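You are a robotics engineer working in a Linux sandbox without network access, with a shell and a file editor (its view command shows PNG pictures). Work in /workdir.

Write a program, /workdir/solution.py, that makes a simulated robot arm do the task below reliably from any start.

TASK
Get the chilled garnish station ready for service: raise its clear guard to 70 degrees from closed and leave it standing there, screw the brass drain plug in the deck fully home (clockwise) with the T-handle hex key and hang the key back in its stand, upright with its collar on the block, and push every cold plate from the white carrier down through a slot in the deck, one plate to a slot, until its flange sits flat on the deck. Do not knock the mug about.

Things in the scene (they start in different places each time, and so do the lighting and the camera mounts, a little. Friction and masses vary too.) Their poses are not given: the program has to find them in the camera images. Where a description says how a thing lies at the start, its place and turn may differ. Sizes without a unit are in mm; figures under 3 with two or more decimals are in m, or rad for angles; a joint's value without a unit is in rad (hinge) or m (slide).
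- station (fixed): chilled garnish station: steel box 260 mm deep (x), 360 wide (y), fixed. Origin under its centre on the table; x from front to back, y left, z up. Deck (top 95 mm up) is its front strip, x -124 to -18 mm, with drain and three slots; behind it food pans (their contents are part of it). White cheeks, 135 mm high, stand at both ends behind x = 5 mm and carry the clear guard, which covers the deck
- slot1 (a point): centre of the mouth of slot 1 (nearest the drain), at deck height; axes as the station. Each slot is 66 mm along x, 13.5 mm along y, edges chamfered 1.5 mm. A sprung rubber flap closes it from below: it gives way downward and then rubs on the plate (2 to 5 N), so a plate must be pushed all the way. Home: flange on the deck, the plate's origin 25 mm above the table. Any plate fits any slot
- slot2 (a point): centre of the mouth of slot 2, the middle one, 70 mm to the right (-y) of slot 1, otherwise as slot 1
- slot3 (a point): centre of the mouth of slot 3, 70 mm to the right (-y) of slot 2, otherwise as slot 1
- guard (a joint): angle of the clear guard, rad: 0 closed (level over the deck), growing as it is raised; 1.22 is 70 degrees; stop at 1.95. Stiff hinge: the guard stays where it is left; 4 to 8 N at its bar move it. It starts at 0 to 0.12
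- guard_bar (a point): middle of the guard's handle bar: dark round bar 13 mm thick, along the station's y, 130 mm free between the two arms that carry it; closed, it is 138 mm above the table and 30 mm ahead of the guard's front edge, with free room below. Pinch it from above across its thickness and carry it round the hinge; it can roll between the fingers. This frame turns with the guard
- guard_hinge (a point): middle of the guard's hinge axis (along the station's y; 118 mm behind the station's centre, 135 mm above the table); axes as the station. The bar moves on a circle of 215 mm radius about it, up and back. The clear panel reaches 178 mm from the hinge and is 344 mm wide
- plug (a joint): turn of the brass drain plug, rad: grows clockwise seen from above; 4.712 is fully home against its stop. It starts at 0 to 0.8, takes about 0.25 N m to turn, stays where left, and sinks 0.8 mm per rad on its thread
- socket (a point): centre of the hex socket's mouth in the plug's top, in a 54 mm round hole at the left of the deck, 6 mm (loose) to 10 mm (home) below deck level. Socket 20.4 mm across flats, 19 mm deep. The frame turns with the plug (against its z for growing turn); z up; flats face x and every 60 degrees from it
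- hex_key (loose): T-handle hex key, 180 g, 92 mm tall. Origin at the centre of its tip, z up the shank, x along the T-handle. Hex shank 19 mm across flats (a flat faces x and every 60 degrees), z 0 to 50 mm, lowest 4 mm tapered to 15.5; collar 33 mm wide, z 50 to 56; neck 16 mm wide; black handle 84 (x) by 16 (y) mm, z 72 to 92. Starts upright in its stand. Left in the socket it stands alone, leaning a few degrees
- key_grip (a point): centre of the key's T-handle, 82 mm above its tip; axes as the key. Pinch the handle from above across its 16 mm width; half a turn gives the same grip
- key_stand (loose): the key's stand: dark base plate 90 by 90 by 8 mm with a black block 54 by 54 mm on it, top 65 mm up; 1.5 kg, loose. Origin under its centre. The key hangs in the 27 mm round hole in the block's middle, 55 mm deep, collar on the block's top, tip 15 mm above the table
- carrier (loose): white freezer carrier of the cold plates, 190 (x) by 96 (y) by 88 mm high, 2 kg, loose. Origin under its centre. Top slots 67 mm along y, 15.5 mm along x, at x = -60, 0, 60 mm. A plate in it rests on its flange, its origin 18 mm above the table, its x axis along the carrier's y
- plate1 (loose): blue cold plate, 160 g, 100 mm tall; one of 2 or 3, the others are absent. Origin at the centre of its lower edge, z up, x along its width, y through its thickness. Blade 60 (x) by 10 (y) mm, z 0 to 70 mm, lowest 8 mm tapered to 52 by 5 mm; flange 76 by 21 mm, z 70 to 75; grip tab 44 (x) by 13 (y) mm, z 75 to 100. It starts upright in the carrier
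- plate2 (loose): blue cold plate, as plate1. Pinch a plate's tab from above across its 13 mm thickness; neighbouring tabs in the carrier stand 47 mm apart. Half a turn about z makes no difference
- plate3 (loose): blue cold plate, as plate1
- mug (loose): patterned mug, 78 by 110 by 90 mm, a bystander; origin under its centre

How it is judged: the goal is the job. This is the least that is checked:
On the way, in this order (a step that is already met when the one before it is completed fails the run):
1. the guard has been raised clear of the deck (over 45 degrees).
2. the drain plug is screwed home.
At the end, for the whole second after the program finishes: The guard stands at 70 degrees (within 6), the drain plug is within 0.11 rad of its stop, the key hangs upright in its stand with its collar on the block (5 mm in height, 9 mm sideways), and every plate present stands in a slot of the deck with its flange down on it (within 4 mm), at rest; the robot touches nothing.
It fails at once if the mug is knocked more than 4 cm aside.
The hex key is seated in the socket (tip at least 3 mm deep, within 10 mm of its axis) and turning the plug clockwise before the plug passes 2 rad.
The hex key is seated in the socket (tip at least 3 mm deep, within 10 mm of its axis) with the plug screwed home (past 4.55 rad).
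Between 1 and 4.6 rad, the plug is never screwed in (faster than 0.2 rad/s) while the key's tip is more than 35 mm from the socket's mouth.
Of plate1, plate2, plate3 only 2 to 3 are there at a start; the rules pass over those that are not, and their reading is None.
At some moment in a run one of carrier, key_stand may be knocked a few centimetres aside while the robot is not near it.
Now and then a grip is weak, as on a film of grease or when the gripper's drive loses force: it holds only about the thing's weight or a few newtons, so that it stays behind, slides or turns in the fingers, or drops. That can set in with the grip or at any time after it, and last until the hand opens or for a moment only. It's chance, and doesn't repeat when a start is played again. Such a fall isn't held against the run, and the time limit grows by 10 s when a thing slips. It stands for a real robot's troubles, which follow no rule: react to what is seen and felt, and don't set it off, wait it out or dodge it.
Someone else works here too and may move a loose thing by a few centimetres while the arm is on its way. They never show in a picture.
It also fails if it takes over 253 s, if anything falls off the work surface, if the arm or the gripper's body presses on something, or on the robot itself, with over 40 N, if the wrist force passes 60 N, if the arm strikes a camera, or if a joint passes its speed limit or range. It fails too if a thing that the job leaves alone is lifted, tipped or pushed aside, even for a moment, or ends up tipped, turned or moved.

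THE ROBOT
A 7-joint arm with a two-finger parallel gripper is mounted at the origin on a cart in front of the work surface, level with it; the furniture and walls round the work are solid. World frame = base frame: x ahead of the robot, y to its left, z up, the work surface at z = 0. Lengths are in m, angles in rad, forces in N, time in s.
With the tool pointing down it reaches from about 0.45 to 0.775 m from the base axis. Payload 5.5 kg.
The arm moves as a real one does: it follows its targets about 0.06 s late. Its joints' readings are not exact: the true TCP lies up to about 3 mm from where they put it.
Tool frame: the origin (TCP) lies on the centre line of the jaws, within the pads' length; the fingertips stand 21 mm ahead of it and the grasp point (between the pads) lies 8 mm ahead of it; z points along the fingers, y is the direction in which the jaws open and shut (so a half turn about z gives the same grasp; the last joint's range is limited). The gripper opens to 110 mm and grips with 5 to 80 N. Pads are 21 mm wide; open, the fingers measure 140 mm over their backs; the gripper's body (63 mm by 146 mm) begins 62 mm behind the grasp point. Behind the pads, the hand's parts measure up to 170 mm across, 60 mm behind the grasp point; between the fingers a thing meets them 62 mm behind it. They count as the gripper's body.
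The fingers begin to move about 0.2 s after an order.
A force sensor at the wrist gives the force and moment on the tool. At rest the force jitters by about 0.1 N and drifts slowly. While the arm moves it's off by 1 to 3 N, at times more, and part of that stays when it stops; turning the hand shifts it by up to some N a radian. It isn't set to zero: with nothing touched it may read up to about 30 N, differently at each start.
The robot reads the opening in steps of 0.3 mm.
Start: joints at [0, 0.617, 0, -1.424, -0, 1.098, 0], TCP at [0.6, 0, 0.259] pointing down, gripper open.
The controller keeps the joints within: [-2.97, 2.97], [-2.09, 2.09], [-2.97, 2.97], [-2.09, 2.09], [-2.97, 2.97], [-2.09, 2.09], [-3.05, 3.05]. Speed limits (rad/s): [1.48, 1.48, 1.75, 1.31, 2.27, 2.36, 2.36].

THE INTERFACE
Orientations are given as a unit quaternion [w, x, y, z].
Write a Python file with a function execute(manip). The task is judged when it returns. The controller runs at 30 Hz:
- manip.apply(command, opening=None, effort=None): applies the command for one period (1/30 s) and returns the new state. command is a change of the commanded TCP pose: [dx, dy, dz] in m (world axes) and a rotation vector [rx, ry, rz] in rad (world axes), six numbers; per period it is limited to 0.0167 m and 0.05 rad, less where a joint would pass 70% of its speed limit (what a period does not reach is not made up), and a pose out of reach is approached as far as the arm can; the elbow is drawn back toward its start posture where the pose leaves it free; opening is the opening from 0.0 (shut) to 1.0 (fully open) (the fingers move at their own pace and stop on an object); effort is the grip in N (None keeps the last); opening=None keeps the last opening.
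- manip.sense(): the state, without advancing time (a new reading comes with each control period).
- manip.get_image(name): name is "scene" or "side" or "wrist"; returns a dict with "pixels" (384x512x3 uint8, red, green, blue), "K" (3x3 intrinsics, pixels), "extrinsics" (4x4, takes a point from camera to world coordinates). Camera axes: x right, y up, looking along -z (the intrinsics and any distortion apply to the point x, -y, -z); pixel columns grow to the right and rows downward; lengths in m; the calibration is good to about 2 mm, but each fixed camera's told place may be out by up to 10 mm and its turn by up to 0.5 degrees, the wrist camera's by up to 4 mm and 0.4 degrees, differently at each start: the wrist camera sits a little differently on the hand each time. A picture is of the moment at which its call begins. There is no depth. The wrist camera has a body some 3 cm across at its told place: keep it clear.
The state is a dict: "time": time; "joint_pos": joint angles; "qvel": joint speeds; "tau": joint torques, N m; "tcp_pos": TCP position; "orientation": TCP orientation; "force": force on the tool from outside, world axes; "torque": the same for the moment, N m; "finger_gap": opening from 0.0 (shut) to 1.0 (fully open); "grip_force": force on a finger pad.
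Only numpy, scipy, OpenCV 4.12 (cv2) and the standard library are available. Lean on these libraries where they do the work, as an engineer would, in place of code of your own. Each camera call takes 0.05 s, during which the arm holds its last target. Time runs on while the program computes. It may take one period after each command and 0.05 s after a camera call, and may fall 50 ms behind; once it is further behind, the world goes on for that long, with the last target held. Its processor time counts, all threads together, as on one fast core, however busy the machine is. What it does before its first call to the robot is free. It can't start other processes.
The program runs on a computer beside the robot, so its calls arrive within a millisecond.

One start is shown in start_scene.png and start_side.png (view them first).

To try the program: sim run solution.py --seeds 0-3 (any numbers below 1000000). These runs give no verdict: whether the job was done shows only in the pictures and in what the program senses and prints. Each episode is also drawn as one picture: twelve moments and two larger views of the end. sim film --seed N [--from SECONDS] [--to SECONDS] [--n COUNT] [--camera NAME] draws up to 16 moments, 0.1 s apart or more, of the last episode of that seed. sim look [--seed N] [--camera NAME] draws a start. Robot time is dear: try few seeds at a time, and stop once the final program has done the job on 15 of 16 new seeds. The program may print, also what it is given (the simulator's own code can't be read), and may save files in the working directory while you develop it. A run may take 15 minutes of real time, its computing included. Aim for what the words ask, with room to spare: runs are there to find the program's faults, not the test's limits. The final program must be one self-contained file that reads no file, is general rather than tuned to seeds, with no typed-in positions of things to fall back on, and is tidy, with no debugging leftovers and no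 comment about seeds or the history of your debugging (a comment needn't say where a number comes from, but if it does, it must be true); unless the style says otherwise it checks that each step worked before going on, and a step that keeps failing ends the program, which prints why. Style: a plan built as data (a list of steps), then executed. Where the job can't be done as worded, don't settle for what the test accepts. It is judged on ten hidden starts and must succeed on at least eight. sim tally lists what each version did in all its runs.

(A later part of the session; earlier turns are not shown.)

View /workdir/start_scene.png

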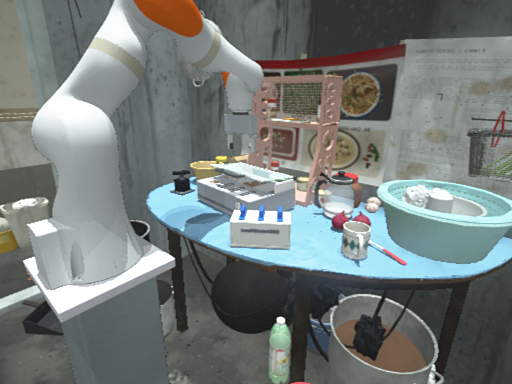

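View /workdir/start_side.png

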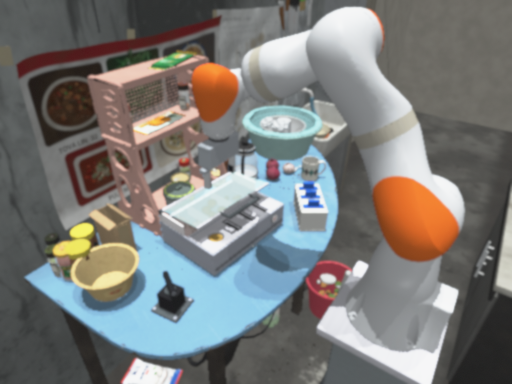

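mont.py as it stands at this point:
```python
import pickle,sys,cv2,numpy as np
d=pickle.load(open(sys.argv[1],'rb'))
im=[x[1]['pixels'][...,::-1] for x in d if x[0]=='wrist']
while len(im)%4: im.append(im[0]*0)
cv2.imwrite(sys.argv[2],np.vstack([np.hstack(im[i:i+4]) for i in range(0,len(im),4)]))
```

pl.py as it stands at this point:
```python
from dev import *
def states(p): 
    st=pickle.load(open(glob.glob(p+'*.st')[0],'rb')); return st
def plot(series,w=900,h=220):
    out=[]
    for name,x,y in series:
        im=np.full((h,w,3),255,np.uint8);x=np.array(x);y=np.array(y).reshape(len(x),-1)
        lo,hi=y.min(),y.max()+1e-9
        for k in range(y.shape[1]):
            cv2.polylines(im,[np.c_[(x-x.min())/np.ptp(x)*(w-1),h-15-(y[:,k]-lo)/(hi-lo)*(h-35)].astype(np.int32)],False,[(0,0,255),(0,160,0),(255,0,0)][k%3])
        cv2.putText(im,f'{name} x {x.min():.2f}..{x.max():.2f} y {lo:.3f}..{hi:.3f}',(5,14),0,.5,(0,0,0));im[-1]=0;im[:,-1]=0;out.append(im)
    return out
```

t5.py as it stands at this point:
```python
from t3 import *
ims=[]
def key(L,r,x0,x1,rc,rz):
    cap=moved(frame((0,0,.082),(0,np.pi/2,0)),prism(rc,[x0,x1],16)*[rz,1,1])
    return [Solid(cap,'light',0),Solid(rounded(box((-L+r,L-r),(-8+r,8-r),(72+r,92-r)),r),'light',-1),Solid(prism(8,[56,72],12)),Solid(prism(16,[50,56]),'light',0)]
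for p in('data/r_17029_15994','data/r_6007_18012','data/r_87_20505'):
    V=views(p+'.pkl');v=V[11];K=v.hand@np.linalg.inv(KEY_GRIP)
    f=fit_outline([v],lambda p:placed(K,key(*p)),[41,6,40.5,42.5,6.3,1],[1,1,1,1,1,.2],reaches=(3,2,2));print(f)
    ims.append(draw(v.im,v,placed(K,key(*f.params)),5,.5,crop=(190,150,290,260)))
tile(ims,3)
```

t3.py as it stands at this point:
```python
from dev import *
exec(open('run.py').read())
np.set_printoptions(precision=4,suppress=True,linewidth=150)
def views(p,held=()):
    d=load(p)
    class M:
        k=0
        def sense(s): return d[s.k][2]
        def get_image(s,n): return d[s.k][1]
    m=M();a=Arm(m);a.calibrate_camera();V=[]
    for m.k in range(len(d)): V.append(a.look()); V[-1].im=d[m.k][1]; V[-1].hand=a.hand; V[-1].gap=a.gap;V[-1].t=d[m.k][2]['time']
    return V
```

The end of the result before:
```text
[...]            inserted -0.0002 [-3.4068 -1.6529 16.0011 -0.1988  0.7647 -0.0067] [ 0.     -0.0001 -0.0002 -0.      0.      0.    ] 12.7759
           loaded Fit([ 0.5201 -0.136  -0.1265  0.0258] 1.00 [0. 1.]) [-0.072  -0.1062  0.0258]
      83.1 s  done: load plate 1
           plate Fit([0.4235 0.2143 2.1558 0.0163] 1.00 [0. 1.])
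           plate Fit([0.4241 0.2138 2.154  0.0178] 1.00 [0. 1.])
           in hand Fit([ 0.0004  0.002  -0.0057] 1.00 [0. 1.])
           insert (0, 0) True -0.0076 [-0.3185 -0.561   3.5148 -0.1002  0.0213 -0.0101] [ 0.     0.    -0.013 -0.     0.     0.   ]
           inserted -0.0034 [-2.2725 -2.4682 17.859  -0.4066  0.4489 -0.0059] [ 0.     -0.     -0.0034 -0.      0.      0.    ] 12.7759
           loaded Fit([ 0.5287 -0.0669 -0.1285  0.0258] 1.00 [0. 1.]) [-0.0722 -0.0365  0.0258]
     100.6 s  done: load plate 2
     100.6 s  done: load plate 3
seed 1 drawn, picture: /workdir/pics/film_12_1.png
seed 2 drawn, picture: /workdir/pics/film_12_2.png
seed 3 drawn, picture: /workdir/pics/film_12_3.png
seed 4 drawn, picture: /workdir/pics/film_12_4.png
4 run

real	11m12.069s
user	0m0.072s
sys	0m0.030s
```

```bash
cd /workdir; python3 mont.py data/r_87_41967.pkl a.png; python3 -c "
import cv2;a=cv2.imread('a.png');cv2.imwrite('a.png',a[768:])"; sim film --seed 3 --from 32 --to 37.1 --n 8 --camera scene; cat > t5.py <<'E'
from pl import *
np.set_printoptions(precision=2,suppress=True,linewidth=150)
for p,a,b in(('data/r_87_41967',32.9,34.3),('data/r_87_41967',36.4,38),('data/r_6007_1654',105,106.5)):
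  for c,s in states(p):
    if a<s['time']<b: print(round(s['time'],2),s['tcp_pos']*1e3,s['force'],round(s['finger_gap']*110,1),round(s['grip_force'],1))
E
python3 t5.py
```

View /workdir/a.png

View /workdir/pics/film_12_2.png

```text
picture: /workdir/pics/part_0_3.png
32.92 [ 544.77 -315.96  104.69] [ 8.67 -0.16  0.29] 40.0 0.0
32.95 [ 544.79 -315.96  104.67] [ 8.8  -0.21  0.46] 40.0 0.0
32.98 [ 544.8  -315.97  104.68] [ 8.76 -0.17  0.3 ] 40.0 0.0
33.02 [ 544.81 -315.98  104.7 ] [ 8.64 -0.11  0.53] 40.0 0.0
33.05 [ 544.81 -315.98  104.71] [ 8.8  -0.14  0.53] 40.0 0.0
33.08 [ 544.81 -315.99  104.71] [ 8.82 -0.09  0.57] 35.3 0.0
33.12 [ 544.81 -315.99  104.72] [ 8.8  -0.01  0.53] 25.8 0.0
33.15 [ 544.82 -315.99  104.71] [9.62 0.5  1.86] 15.8 10.6
33.18 [ 544.82 -315.99  104.74] [8.62 0.04 1.05] 15.8 10.0
33.22 [ 544.83 -315.98  104.74] [ 8.53 -0.04  0.95] 15.8 10.0
33.25 [ 544.82 -315.99  104.74] [8.71 0.07 1.02] 15.8 10.0
33.28 [ 544.83 -315.98  104.74] [8.73 0.06 1.12] 15.8 10.0
33.32 [ 544.83 -315.98  104.74] [ 8.84 -0.21  1.01] 15.8 7.9
33.35 [ 544.82 -315.99  104.74] [ 8.8  -0.17  0.9 ] 15.8 5.2
33.38 [ 544.83 -315.98  104.73] [ 8.75 -0.02  0.84] 15.8 4.7
33.42 [ 544.83 -315.99  104.73] [ 8.83 -0.08  0.93] 15.8 4.6
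33.45 [ 544.83 -315.99  104.73] [ 8.87 -0.1   0.86] 15.8 4.6
33.48 [ 544.83 -315.99  104.73] [ 8.68 -0.08  0.75] 15.8 4.6
33.52 [ 544.82 -315.99  104.73] [ 8.82 -0.09  0.88] 15.8 4.6
33.55 [ 544.82 -315.99  104.74] [ 8.83 -0.11  0.89] 15.8 4.6
33.58 [ 544.83 -315.99  104.74] [ 8.82 -0.01  0.72] 15.8 4.6
33.62 [ 544.83 -315.99  104.73] [ 8.73 -0.    0.84] 15.8 4.6
33.65 [ 544.83 -315.99  104.73] [ 8.82 -0.07  0.91] 15.8 4.6
33.68 [ 544.83 -315.99  104.74] [ 8.79 -0.04  0.81] 15.8 4.6
33.72 [ 544.82 -315.99  104.73] [ 8.75 -0.1   0.95] 15.8 4.6
33.75 [ 544.79 -315.97  104.79] [ 9.02 -0.2  -0.82] 15.8 4.6
33.78 [ 544.76 -315.95  105.17] [ 9.03 -0.11 -1.32] 15.8 4.6
33.82 [ 544.71 -315.93  106.15] [ 8.33  0.26 -1.52] 15.8 4.6
33.85 [ 544.69 -315.92  107.77] [ 8.4   0.87 -1.36] 15.8 4.6
33.88 [ 544.7  -315.93  109.9 ] [ 8.4  0.3 -0.8] 15.8 4.6
33.92 [ 544.73 -315.93  112.22] [ 9.01  0.1  -0.66] 15.8 4.6
33.95 [ 544.76 -315.95  114.61] [ 8.49 -0.25 -0.72] 15.8 4.6
33.98 [ 544.79 -315.96  116.98] [ 8.51 -0.36  0.14] 15.8 4.6
34.02 [ 544.8  -315.98  119.33] [ 9.06 -1.12  0.59] 15.8 4.6
34.05 [ 544.8  -315.98  121.68] [ 9.26 -0.38  0.16] 15.8 4.6
34.08 [ 544.8  -315.99  124.02] [ 9.55 -0.6  -0.05] 15.8 4.6
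34.12 [ 544.81 -315.98  126.36] [ 9.63 -0.5   0.18] 15.8 4.6
34.15 [ 544.8  -315.98  128.69] [ 8.78 -0.67 -0.34] 11.9 0.0
34.18 [ 544.84 -316.    130.83] [ 9.1  -0.7   3.76] 5.8 0.0
34.22 [ 544.97 -316.08  131.98] [ 9.22 -0.25  2.32] 3.1 0.0
34.25 [ 544.97 -316.08  132.27] [ 8.87 -0.12  0.84] 1.4 0.0
34.28 [ 544.92 -316.04  132.24] [ 8.77 -0.12  0.33] 0.8 0.0
36.42 [ 513.13 -303.36  209.77] [ 8.15 -1.15  0.62] 40.3 0.0
36.46 [ 514.88 -300.41  202.46] [ 7.48 -2.03  1.13] 40.3 0.0
36.49 [ 516.66 -297.46  195.1 ] [ 7.59 -2.59  1.63] 40.0 0.0
36.52 [ 518.45 -294.52  187.75] [ 9.39 -0.94  1.03] 40.0 0.0
36.56 [ 520.23 -291.6   180.42] [8.53 0.93 0.23] 40.0 0.0
36.59 [ 522.   -288.7   173.17] [ 6.96 -0.42  0.04] 40.0 0.0
36.62 [ 523.71 -285.88  166.13] [ 6.77  1.24 -0.08] 40.0 0.0
36.66 [ 525.34 -283.27  159.6 ] [ 8.17  1.71 -1.  ] 40.0 0.0
36.69 [ 526.68 -280.89  153.76] [ 7.76  2.06 -1.88] 40.0 0.0
36.73 [ 527.78 -278.92  148.94] [ 8.51  1.69 -1.58] 40.0 0.0
36.76 [ 528.67 -277.59  145.42] [  4.65 -19.93  17.18] 40.0 11.3
36.79 [ 529.29 -277.58  143.42] [  5.15 -19.74  14.91] 39.7 9.9
36.83 [ 529.52 -277.6   142.62] [  4.68 -17.74  14.87] 39.7 8.7
36.86 [ 529.57 -277.62  142.49] [  4.22 -15.96  14.15] 39.7 7.9
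36.89 [ 529.56 -277.64  142.52] [  4.64 -15.37  11.9 ] 39.7 7.6
36.92 [ 529.55 -277.67  142.55] [  4.76 -15.3   10.22] 39.7 7.5
36.96 [ 529.53 -277.7   142.56] [  4.88 -15.63   9.67] 39.7 7.7
36.99 [ 529.64 -278.76  142.7 ] [  6.7  -77.18  -0.4 ] 44.4 38.4
105.02 [431.02 232.42 116.96] [ -1.57  -5.28 -27.61] 36.9 0.0
105.05 [431.   232.41 116.82] [ -1.54  -5.41 -27.1 ] 36.9 0.0
105.08 [431.01 232.41 116.79] [ -1.42  -5.7  -27.01] 36.9 0.0
105.12 [431.02 232.42 116.8 ] [ -1.64  -5.48 -27.05] 36.9 0.0
105.15 [431.03 232.43 116.81] [ -1.51  -5.53 -26.97] 36.9 0.0
105.18 [431.04 232.43 116.82] [ -1.46  -5.45 -26.98] 36.9 0.0
105.22 [431.04 232.42 116.82] [ -1.49  -5.57 -27.04] 32.2 0.0
105.25 [431.04 232.42 116.83] [ -1.49  -5.66 -26.91] 22.8 0.0
105.28 [431.05 232.43 116.83] [ -1.36  -5.41 -23.97] 12.8 11.1
105.32 [431.05 232.43 116.84] [ -1.64  -5.72 -26.26] 12.8 10.0
105.35 [431.05 232.43 116.84] [ -1.57  -5.67 -26.21] 12.8 10.0
105.38 [431.05 232.43 116.84] [ -1.65  -5.58 -26.34] 12.8 10.0
105.42 [431.05 232.43 116.84] [ -1.61  -5.62 -26.18] 12.8 10.0
105.45 [431.05 232.43 116.84] [ -1.65  -5.76 -26.29] 12.8 10.0
105.48 [431.05 232.43 116.84] [ -2.2   -5.71 -26.07] 12.8 10.0
105.52 [431.04 232.43 116.84] [ -1.69  -5.63 -26.34] 12.8 9.8
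105.55 [431.05 232.43 116.84] [ -1.71  -5.59 -26.25] 12.8 9.7
105.58 [431.04 232.42 116.84] [ -1.68  -5.61 -26.17] 12.8 9.7
105.62 [431.04 232.42 116.84] [ -1.59  -5.65 -26.35] 12.8 9.7
105.65 [431.04 232.42 116.84] [ -1.58  -5.6  -26.35] 12.8 9.7
105.68 [431.05 232.43 116.84] [ -1.55  -5.69 -26.38] 12.8 9.7
105.72 [431.04 232.42 116.84] [ -1.64  -5.64 -26.44] 12.8 9.7
105.75 [431.04 232.43 116.84] [ -1.59  -5.65 -26.4 ] 12.8 9.7
105.78 [431.04 232.43 116.84] [ -1.64  -5.67 -26.39] 12.8 9.7
105.82 [431.04 232.43 116.84] [ -1.6   -5.69 -26.4 ] 12.8 9.7
105.85 [431.04 232.43 116.84] [ -1.51  -5.55 -26.33] 12.8 9.7
105.88 [431.01 232.4  116.89] [ -1.37  -5.48 -28.73] 12.8 9.7
105.92 [430.99 232.39 117.3 ] [ -1.59  -5.07 -29.16] 12.8 9.7
105.95 [430.95 232.38 118.3 ] [ -1.6  -4.8 -29.5] 12.8 9.7
105.98 [430.92 232.37 119.94] [ -1.23  -5.09 -29.28] 12.8 9.7
106.02 [430.93 232.37 122.05] [ -1.03  -5.4  -29.07] 12.8 9.7
106.05 [430.94 232.38 124.36] [ -1.38  -5.26 -28.26] 12.8 9.7
106.08 [430.97 232.39 126.72] [ -1.73  -5.15 -28.88] 12.8 9.7
106.12 [430.98 232.4  129.08] [ -1.54  -5.15 -27.92] 12.8 9.7
106.15 [431.   232.41 131.44] [ -1.56  -5.12 -28.04] 12.8 9.7
106.18 [431.01 232.41 133.79] [ -1.32  -4.7  -28.  ] 12.8 9.7
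106.22 [431.01 232.41 136.12] [ -1.59  -4.67 -27.61] 12.8 9.7
106.25 [431.01 232.41 138.46] [ -1.91  -4.31 -28.3 ] 12.2 9.6
106.28 [431.02 232.41 140.8 ] [ -0.76  -5.18 -27.46] 6.1 0.0
106.32 [431.07 232.44 142.93] [ -0.7   -5.36 -23.73] 3.1 0.0
106.35 [431.18 232.5  144.03] [ -0.74  -5.21 -25.44] 1.4 0.0
106.38 [431.18 232.5  144.39] [ -1.29  -5.53 -26.98] 0.8 0.0
106.42 [431.1  232.45 144.72] [ -1.49  -5.71 -28.1 ] 0.6 0.0
106.45 [431.02 232.41 145.52] [ -1.53  -5.97 -28.64] 0.6 0.0
106.48 [430.93 232.37 147.19] [ -1.82  -5.77 -29.06] 0.6 0.0
```

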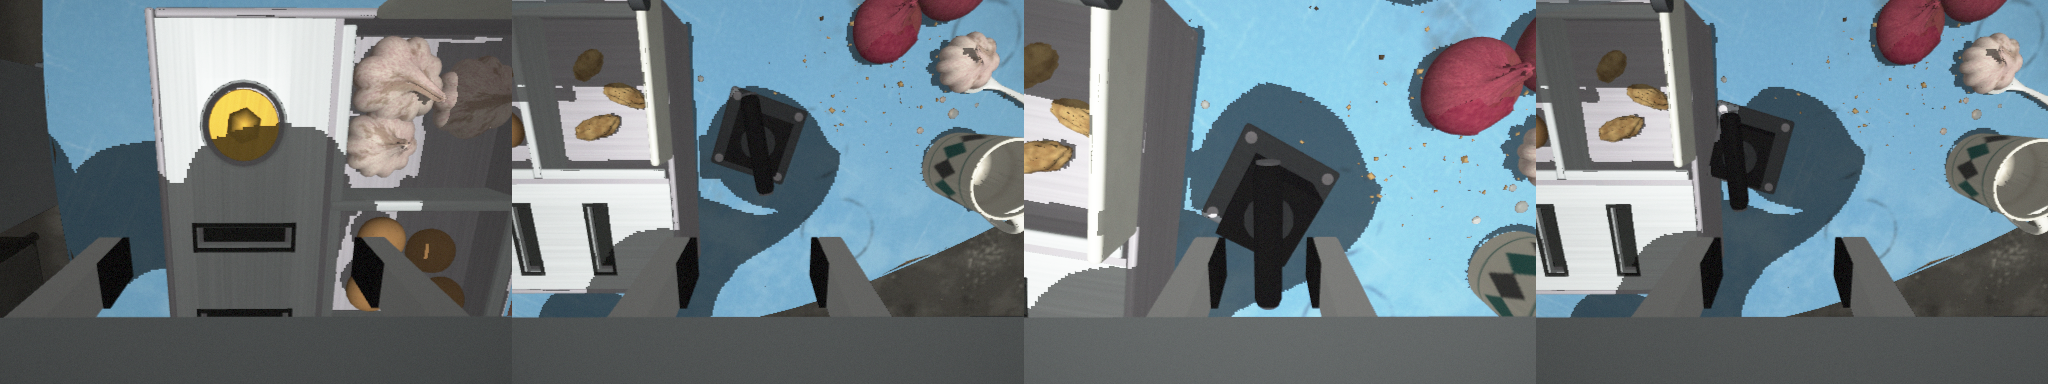

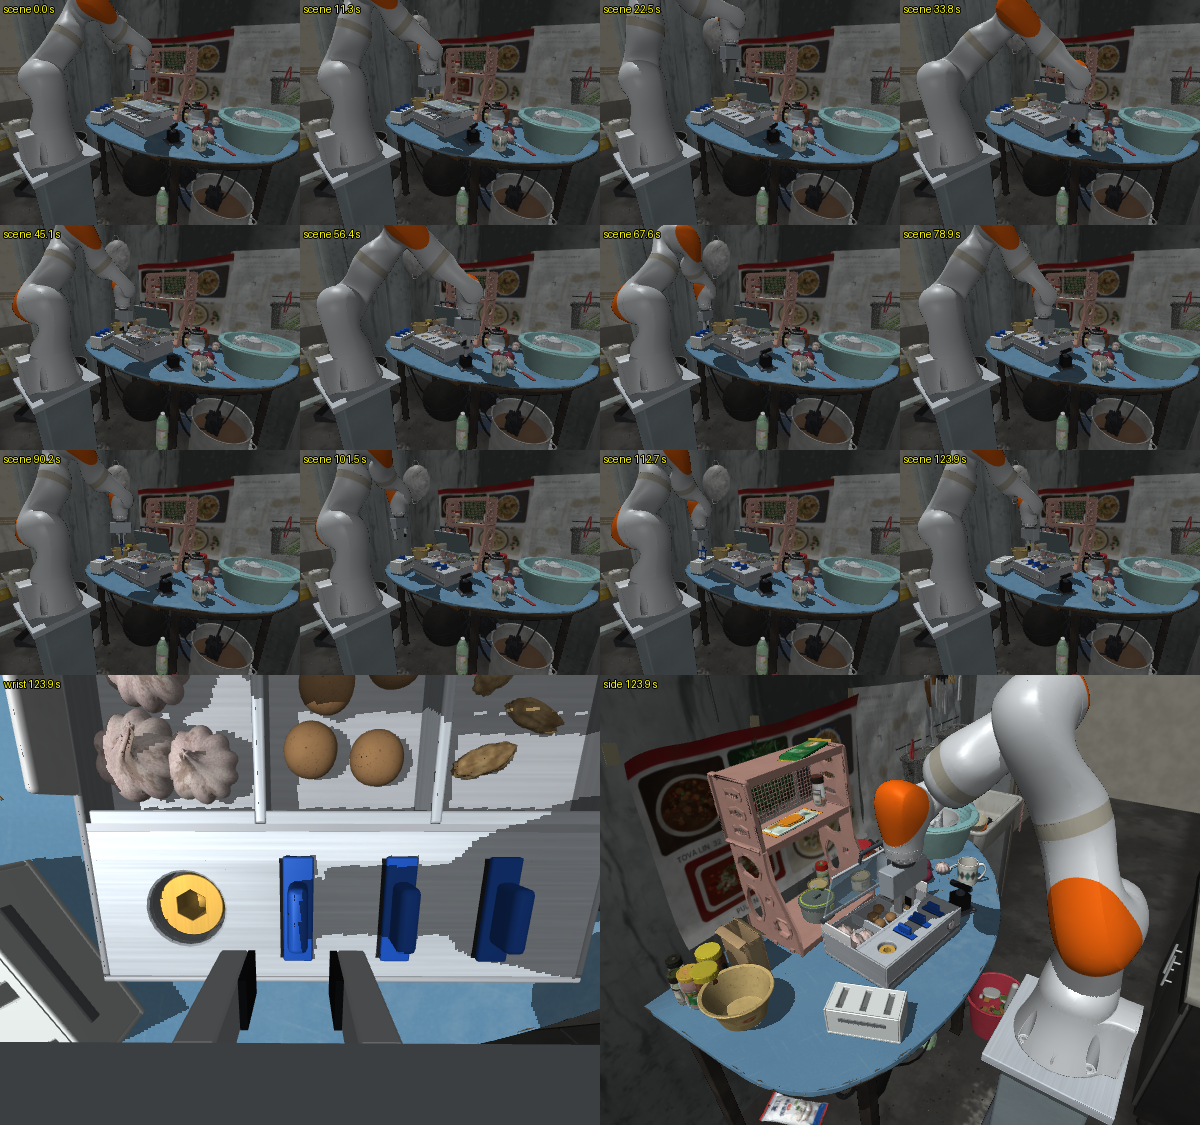

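```bash
cd /workdir; cat > t5.py <<'E'
from pl import *
ims=[]
for p in('data/r_17029_14243','data/r_6007_1654','data/r_1216_42762'):
    st=states(p); t=np.array([s['time'] for c,s in st]);g=lambda k:np.array([s[k] for c,s in st])
    ims+=plot([('grip,z',t,np.c_[g('grip_force'),g('tcp_pos')[:,2]*150,g('finger_gap')*55]),('F',t,g('force')-g('force')[0])],1900,250)
tile(ims,1)
from t3 import *
V=views('data/r_87_41967.pkl');v=V[-1]
st=find_stand(v,np.array([.54,-.3,0]));k=find_standing_key(v,np.r_[st[:2,3],.015],placed(st,STAND))
S=upright(0.5218,-0.0628,0.0234)
cv2.imwrite('b.png',draw(v.im,v,placed(k,KEY)+placed(st,STAND)+placed(S,[Solid(box((5,130),(-180,-172),(135,)),'light'),Solid(box((-130,130),(-180,0),(95,)),'light')]),4,.5,crop=(80,0,300,260)))
E
python3 t5.py
```

View /workdir/a.png

View /workdir/b.png

```text
       stand [Fit([ 0.5308 -0.2755  1.3118 -0.    ] 0.65 [0.63 0.67])]
       key Fit([ 0.53   -0.2758  0.0147  0.0861  0.      0.    ] 0.78 [0.89 0.   0.94 0.75 0.69])
```

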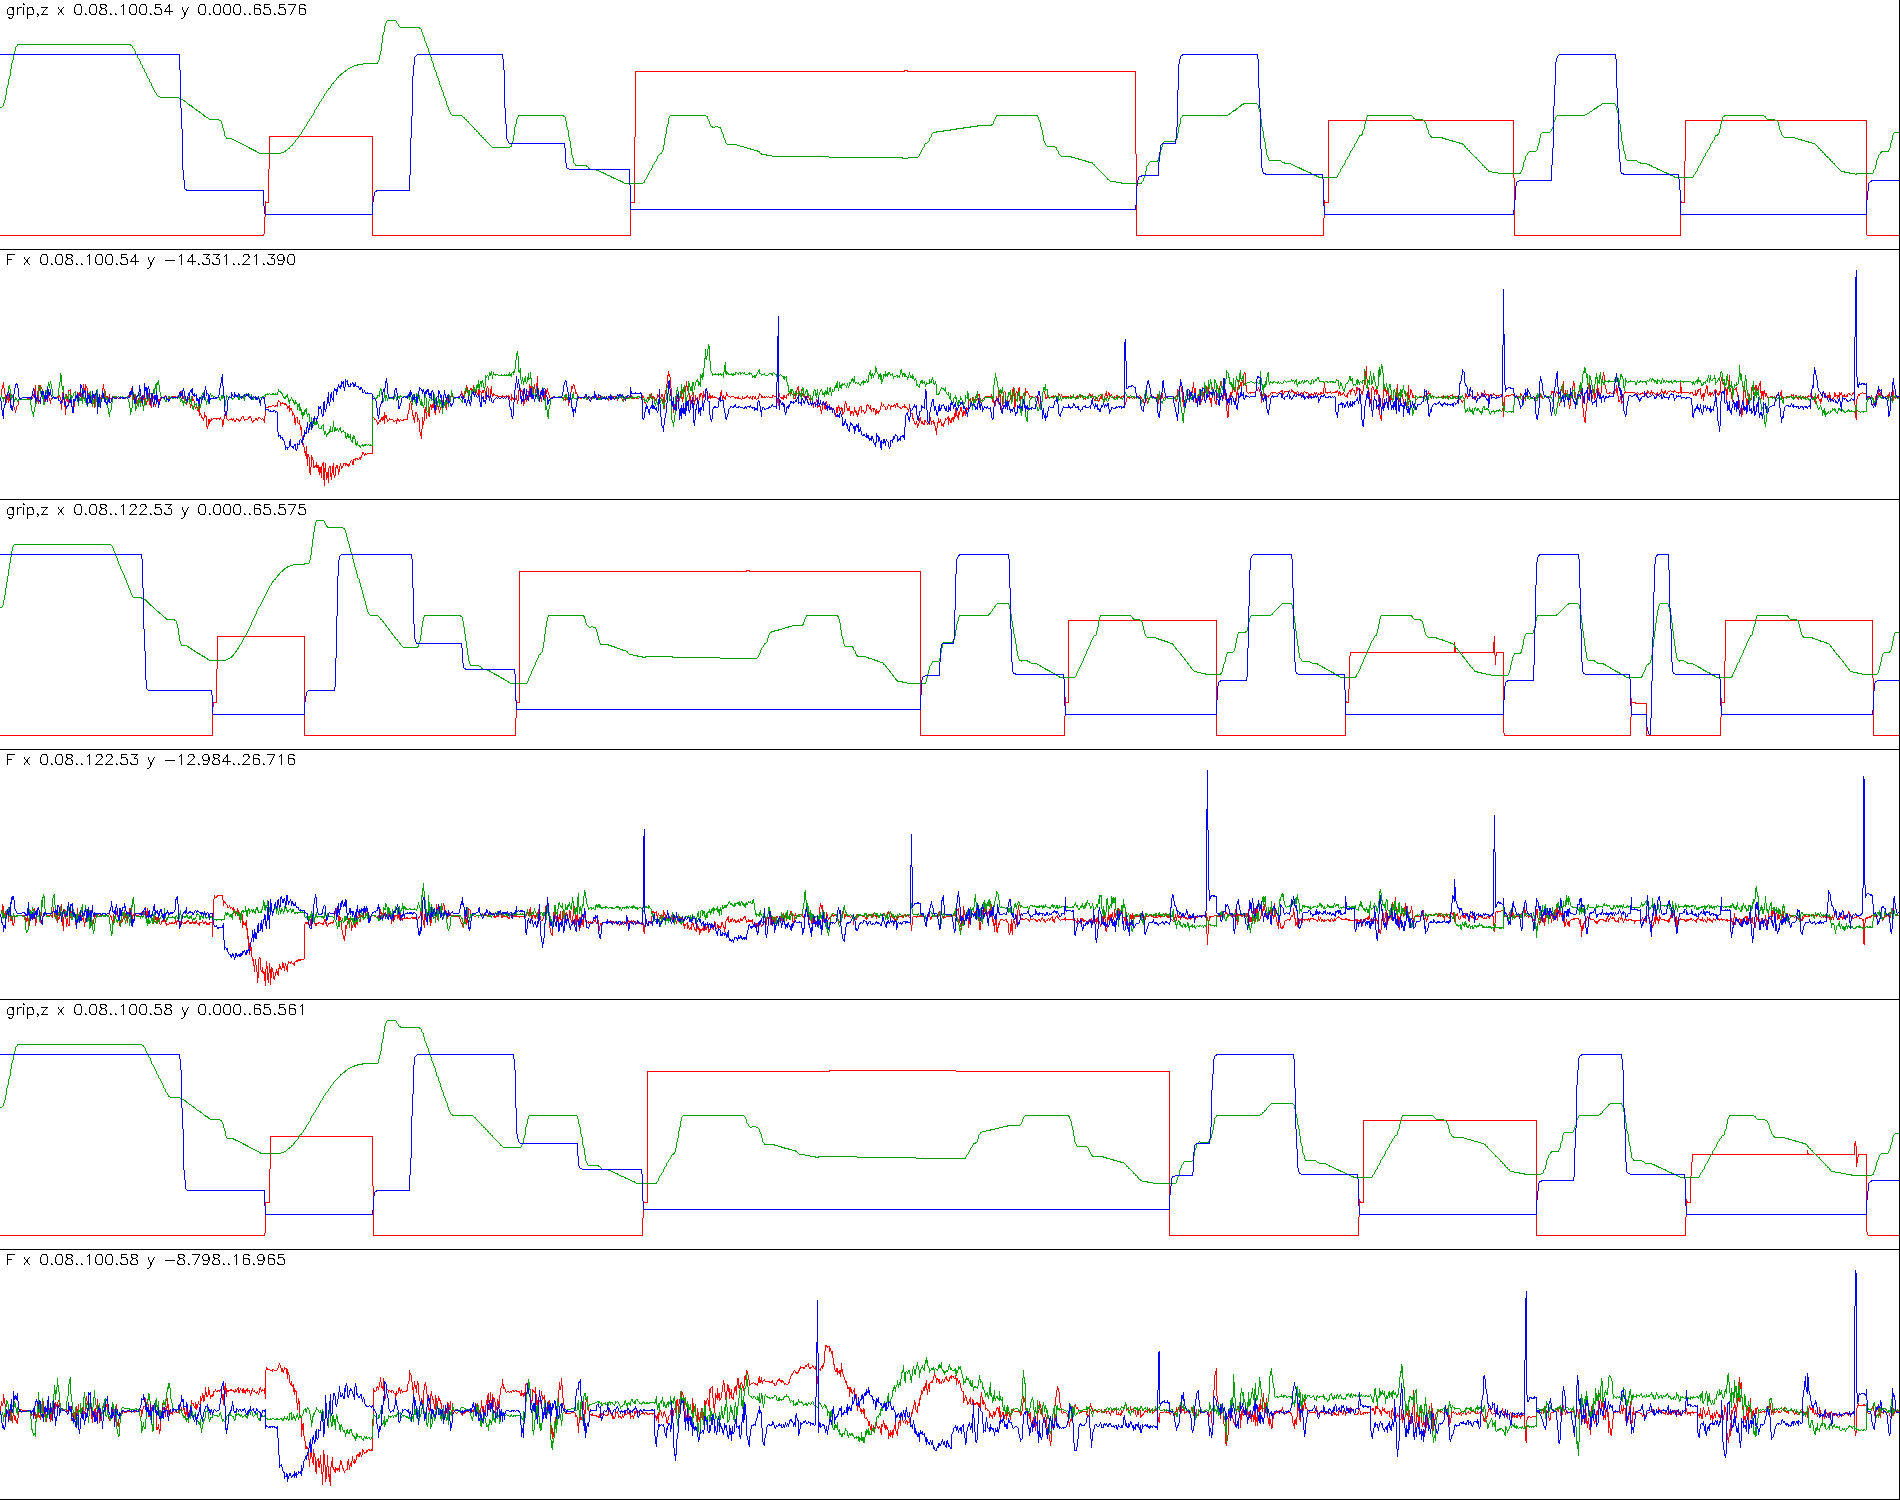

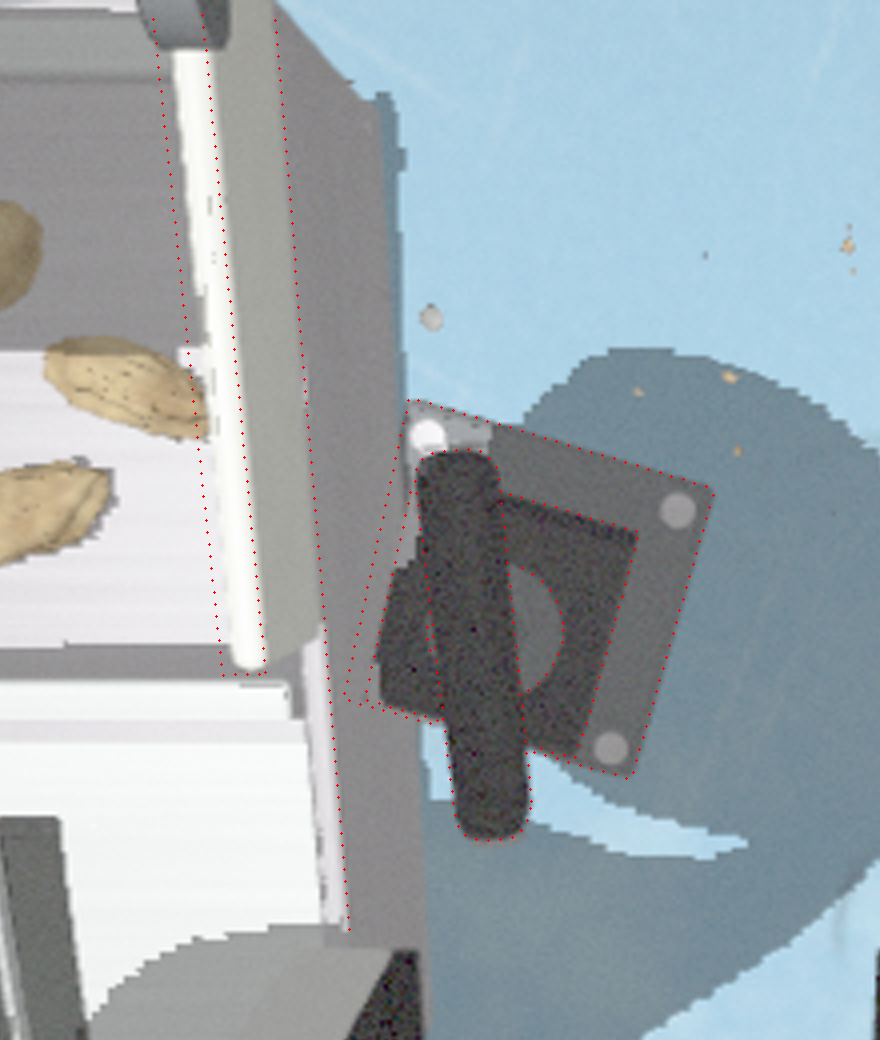

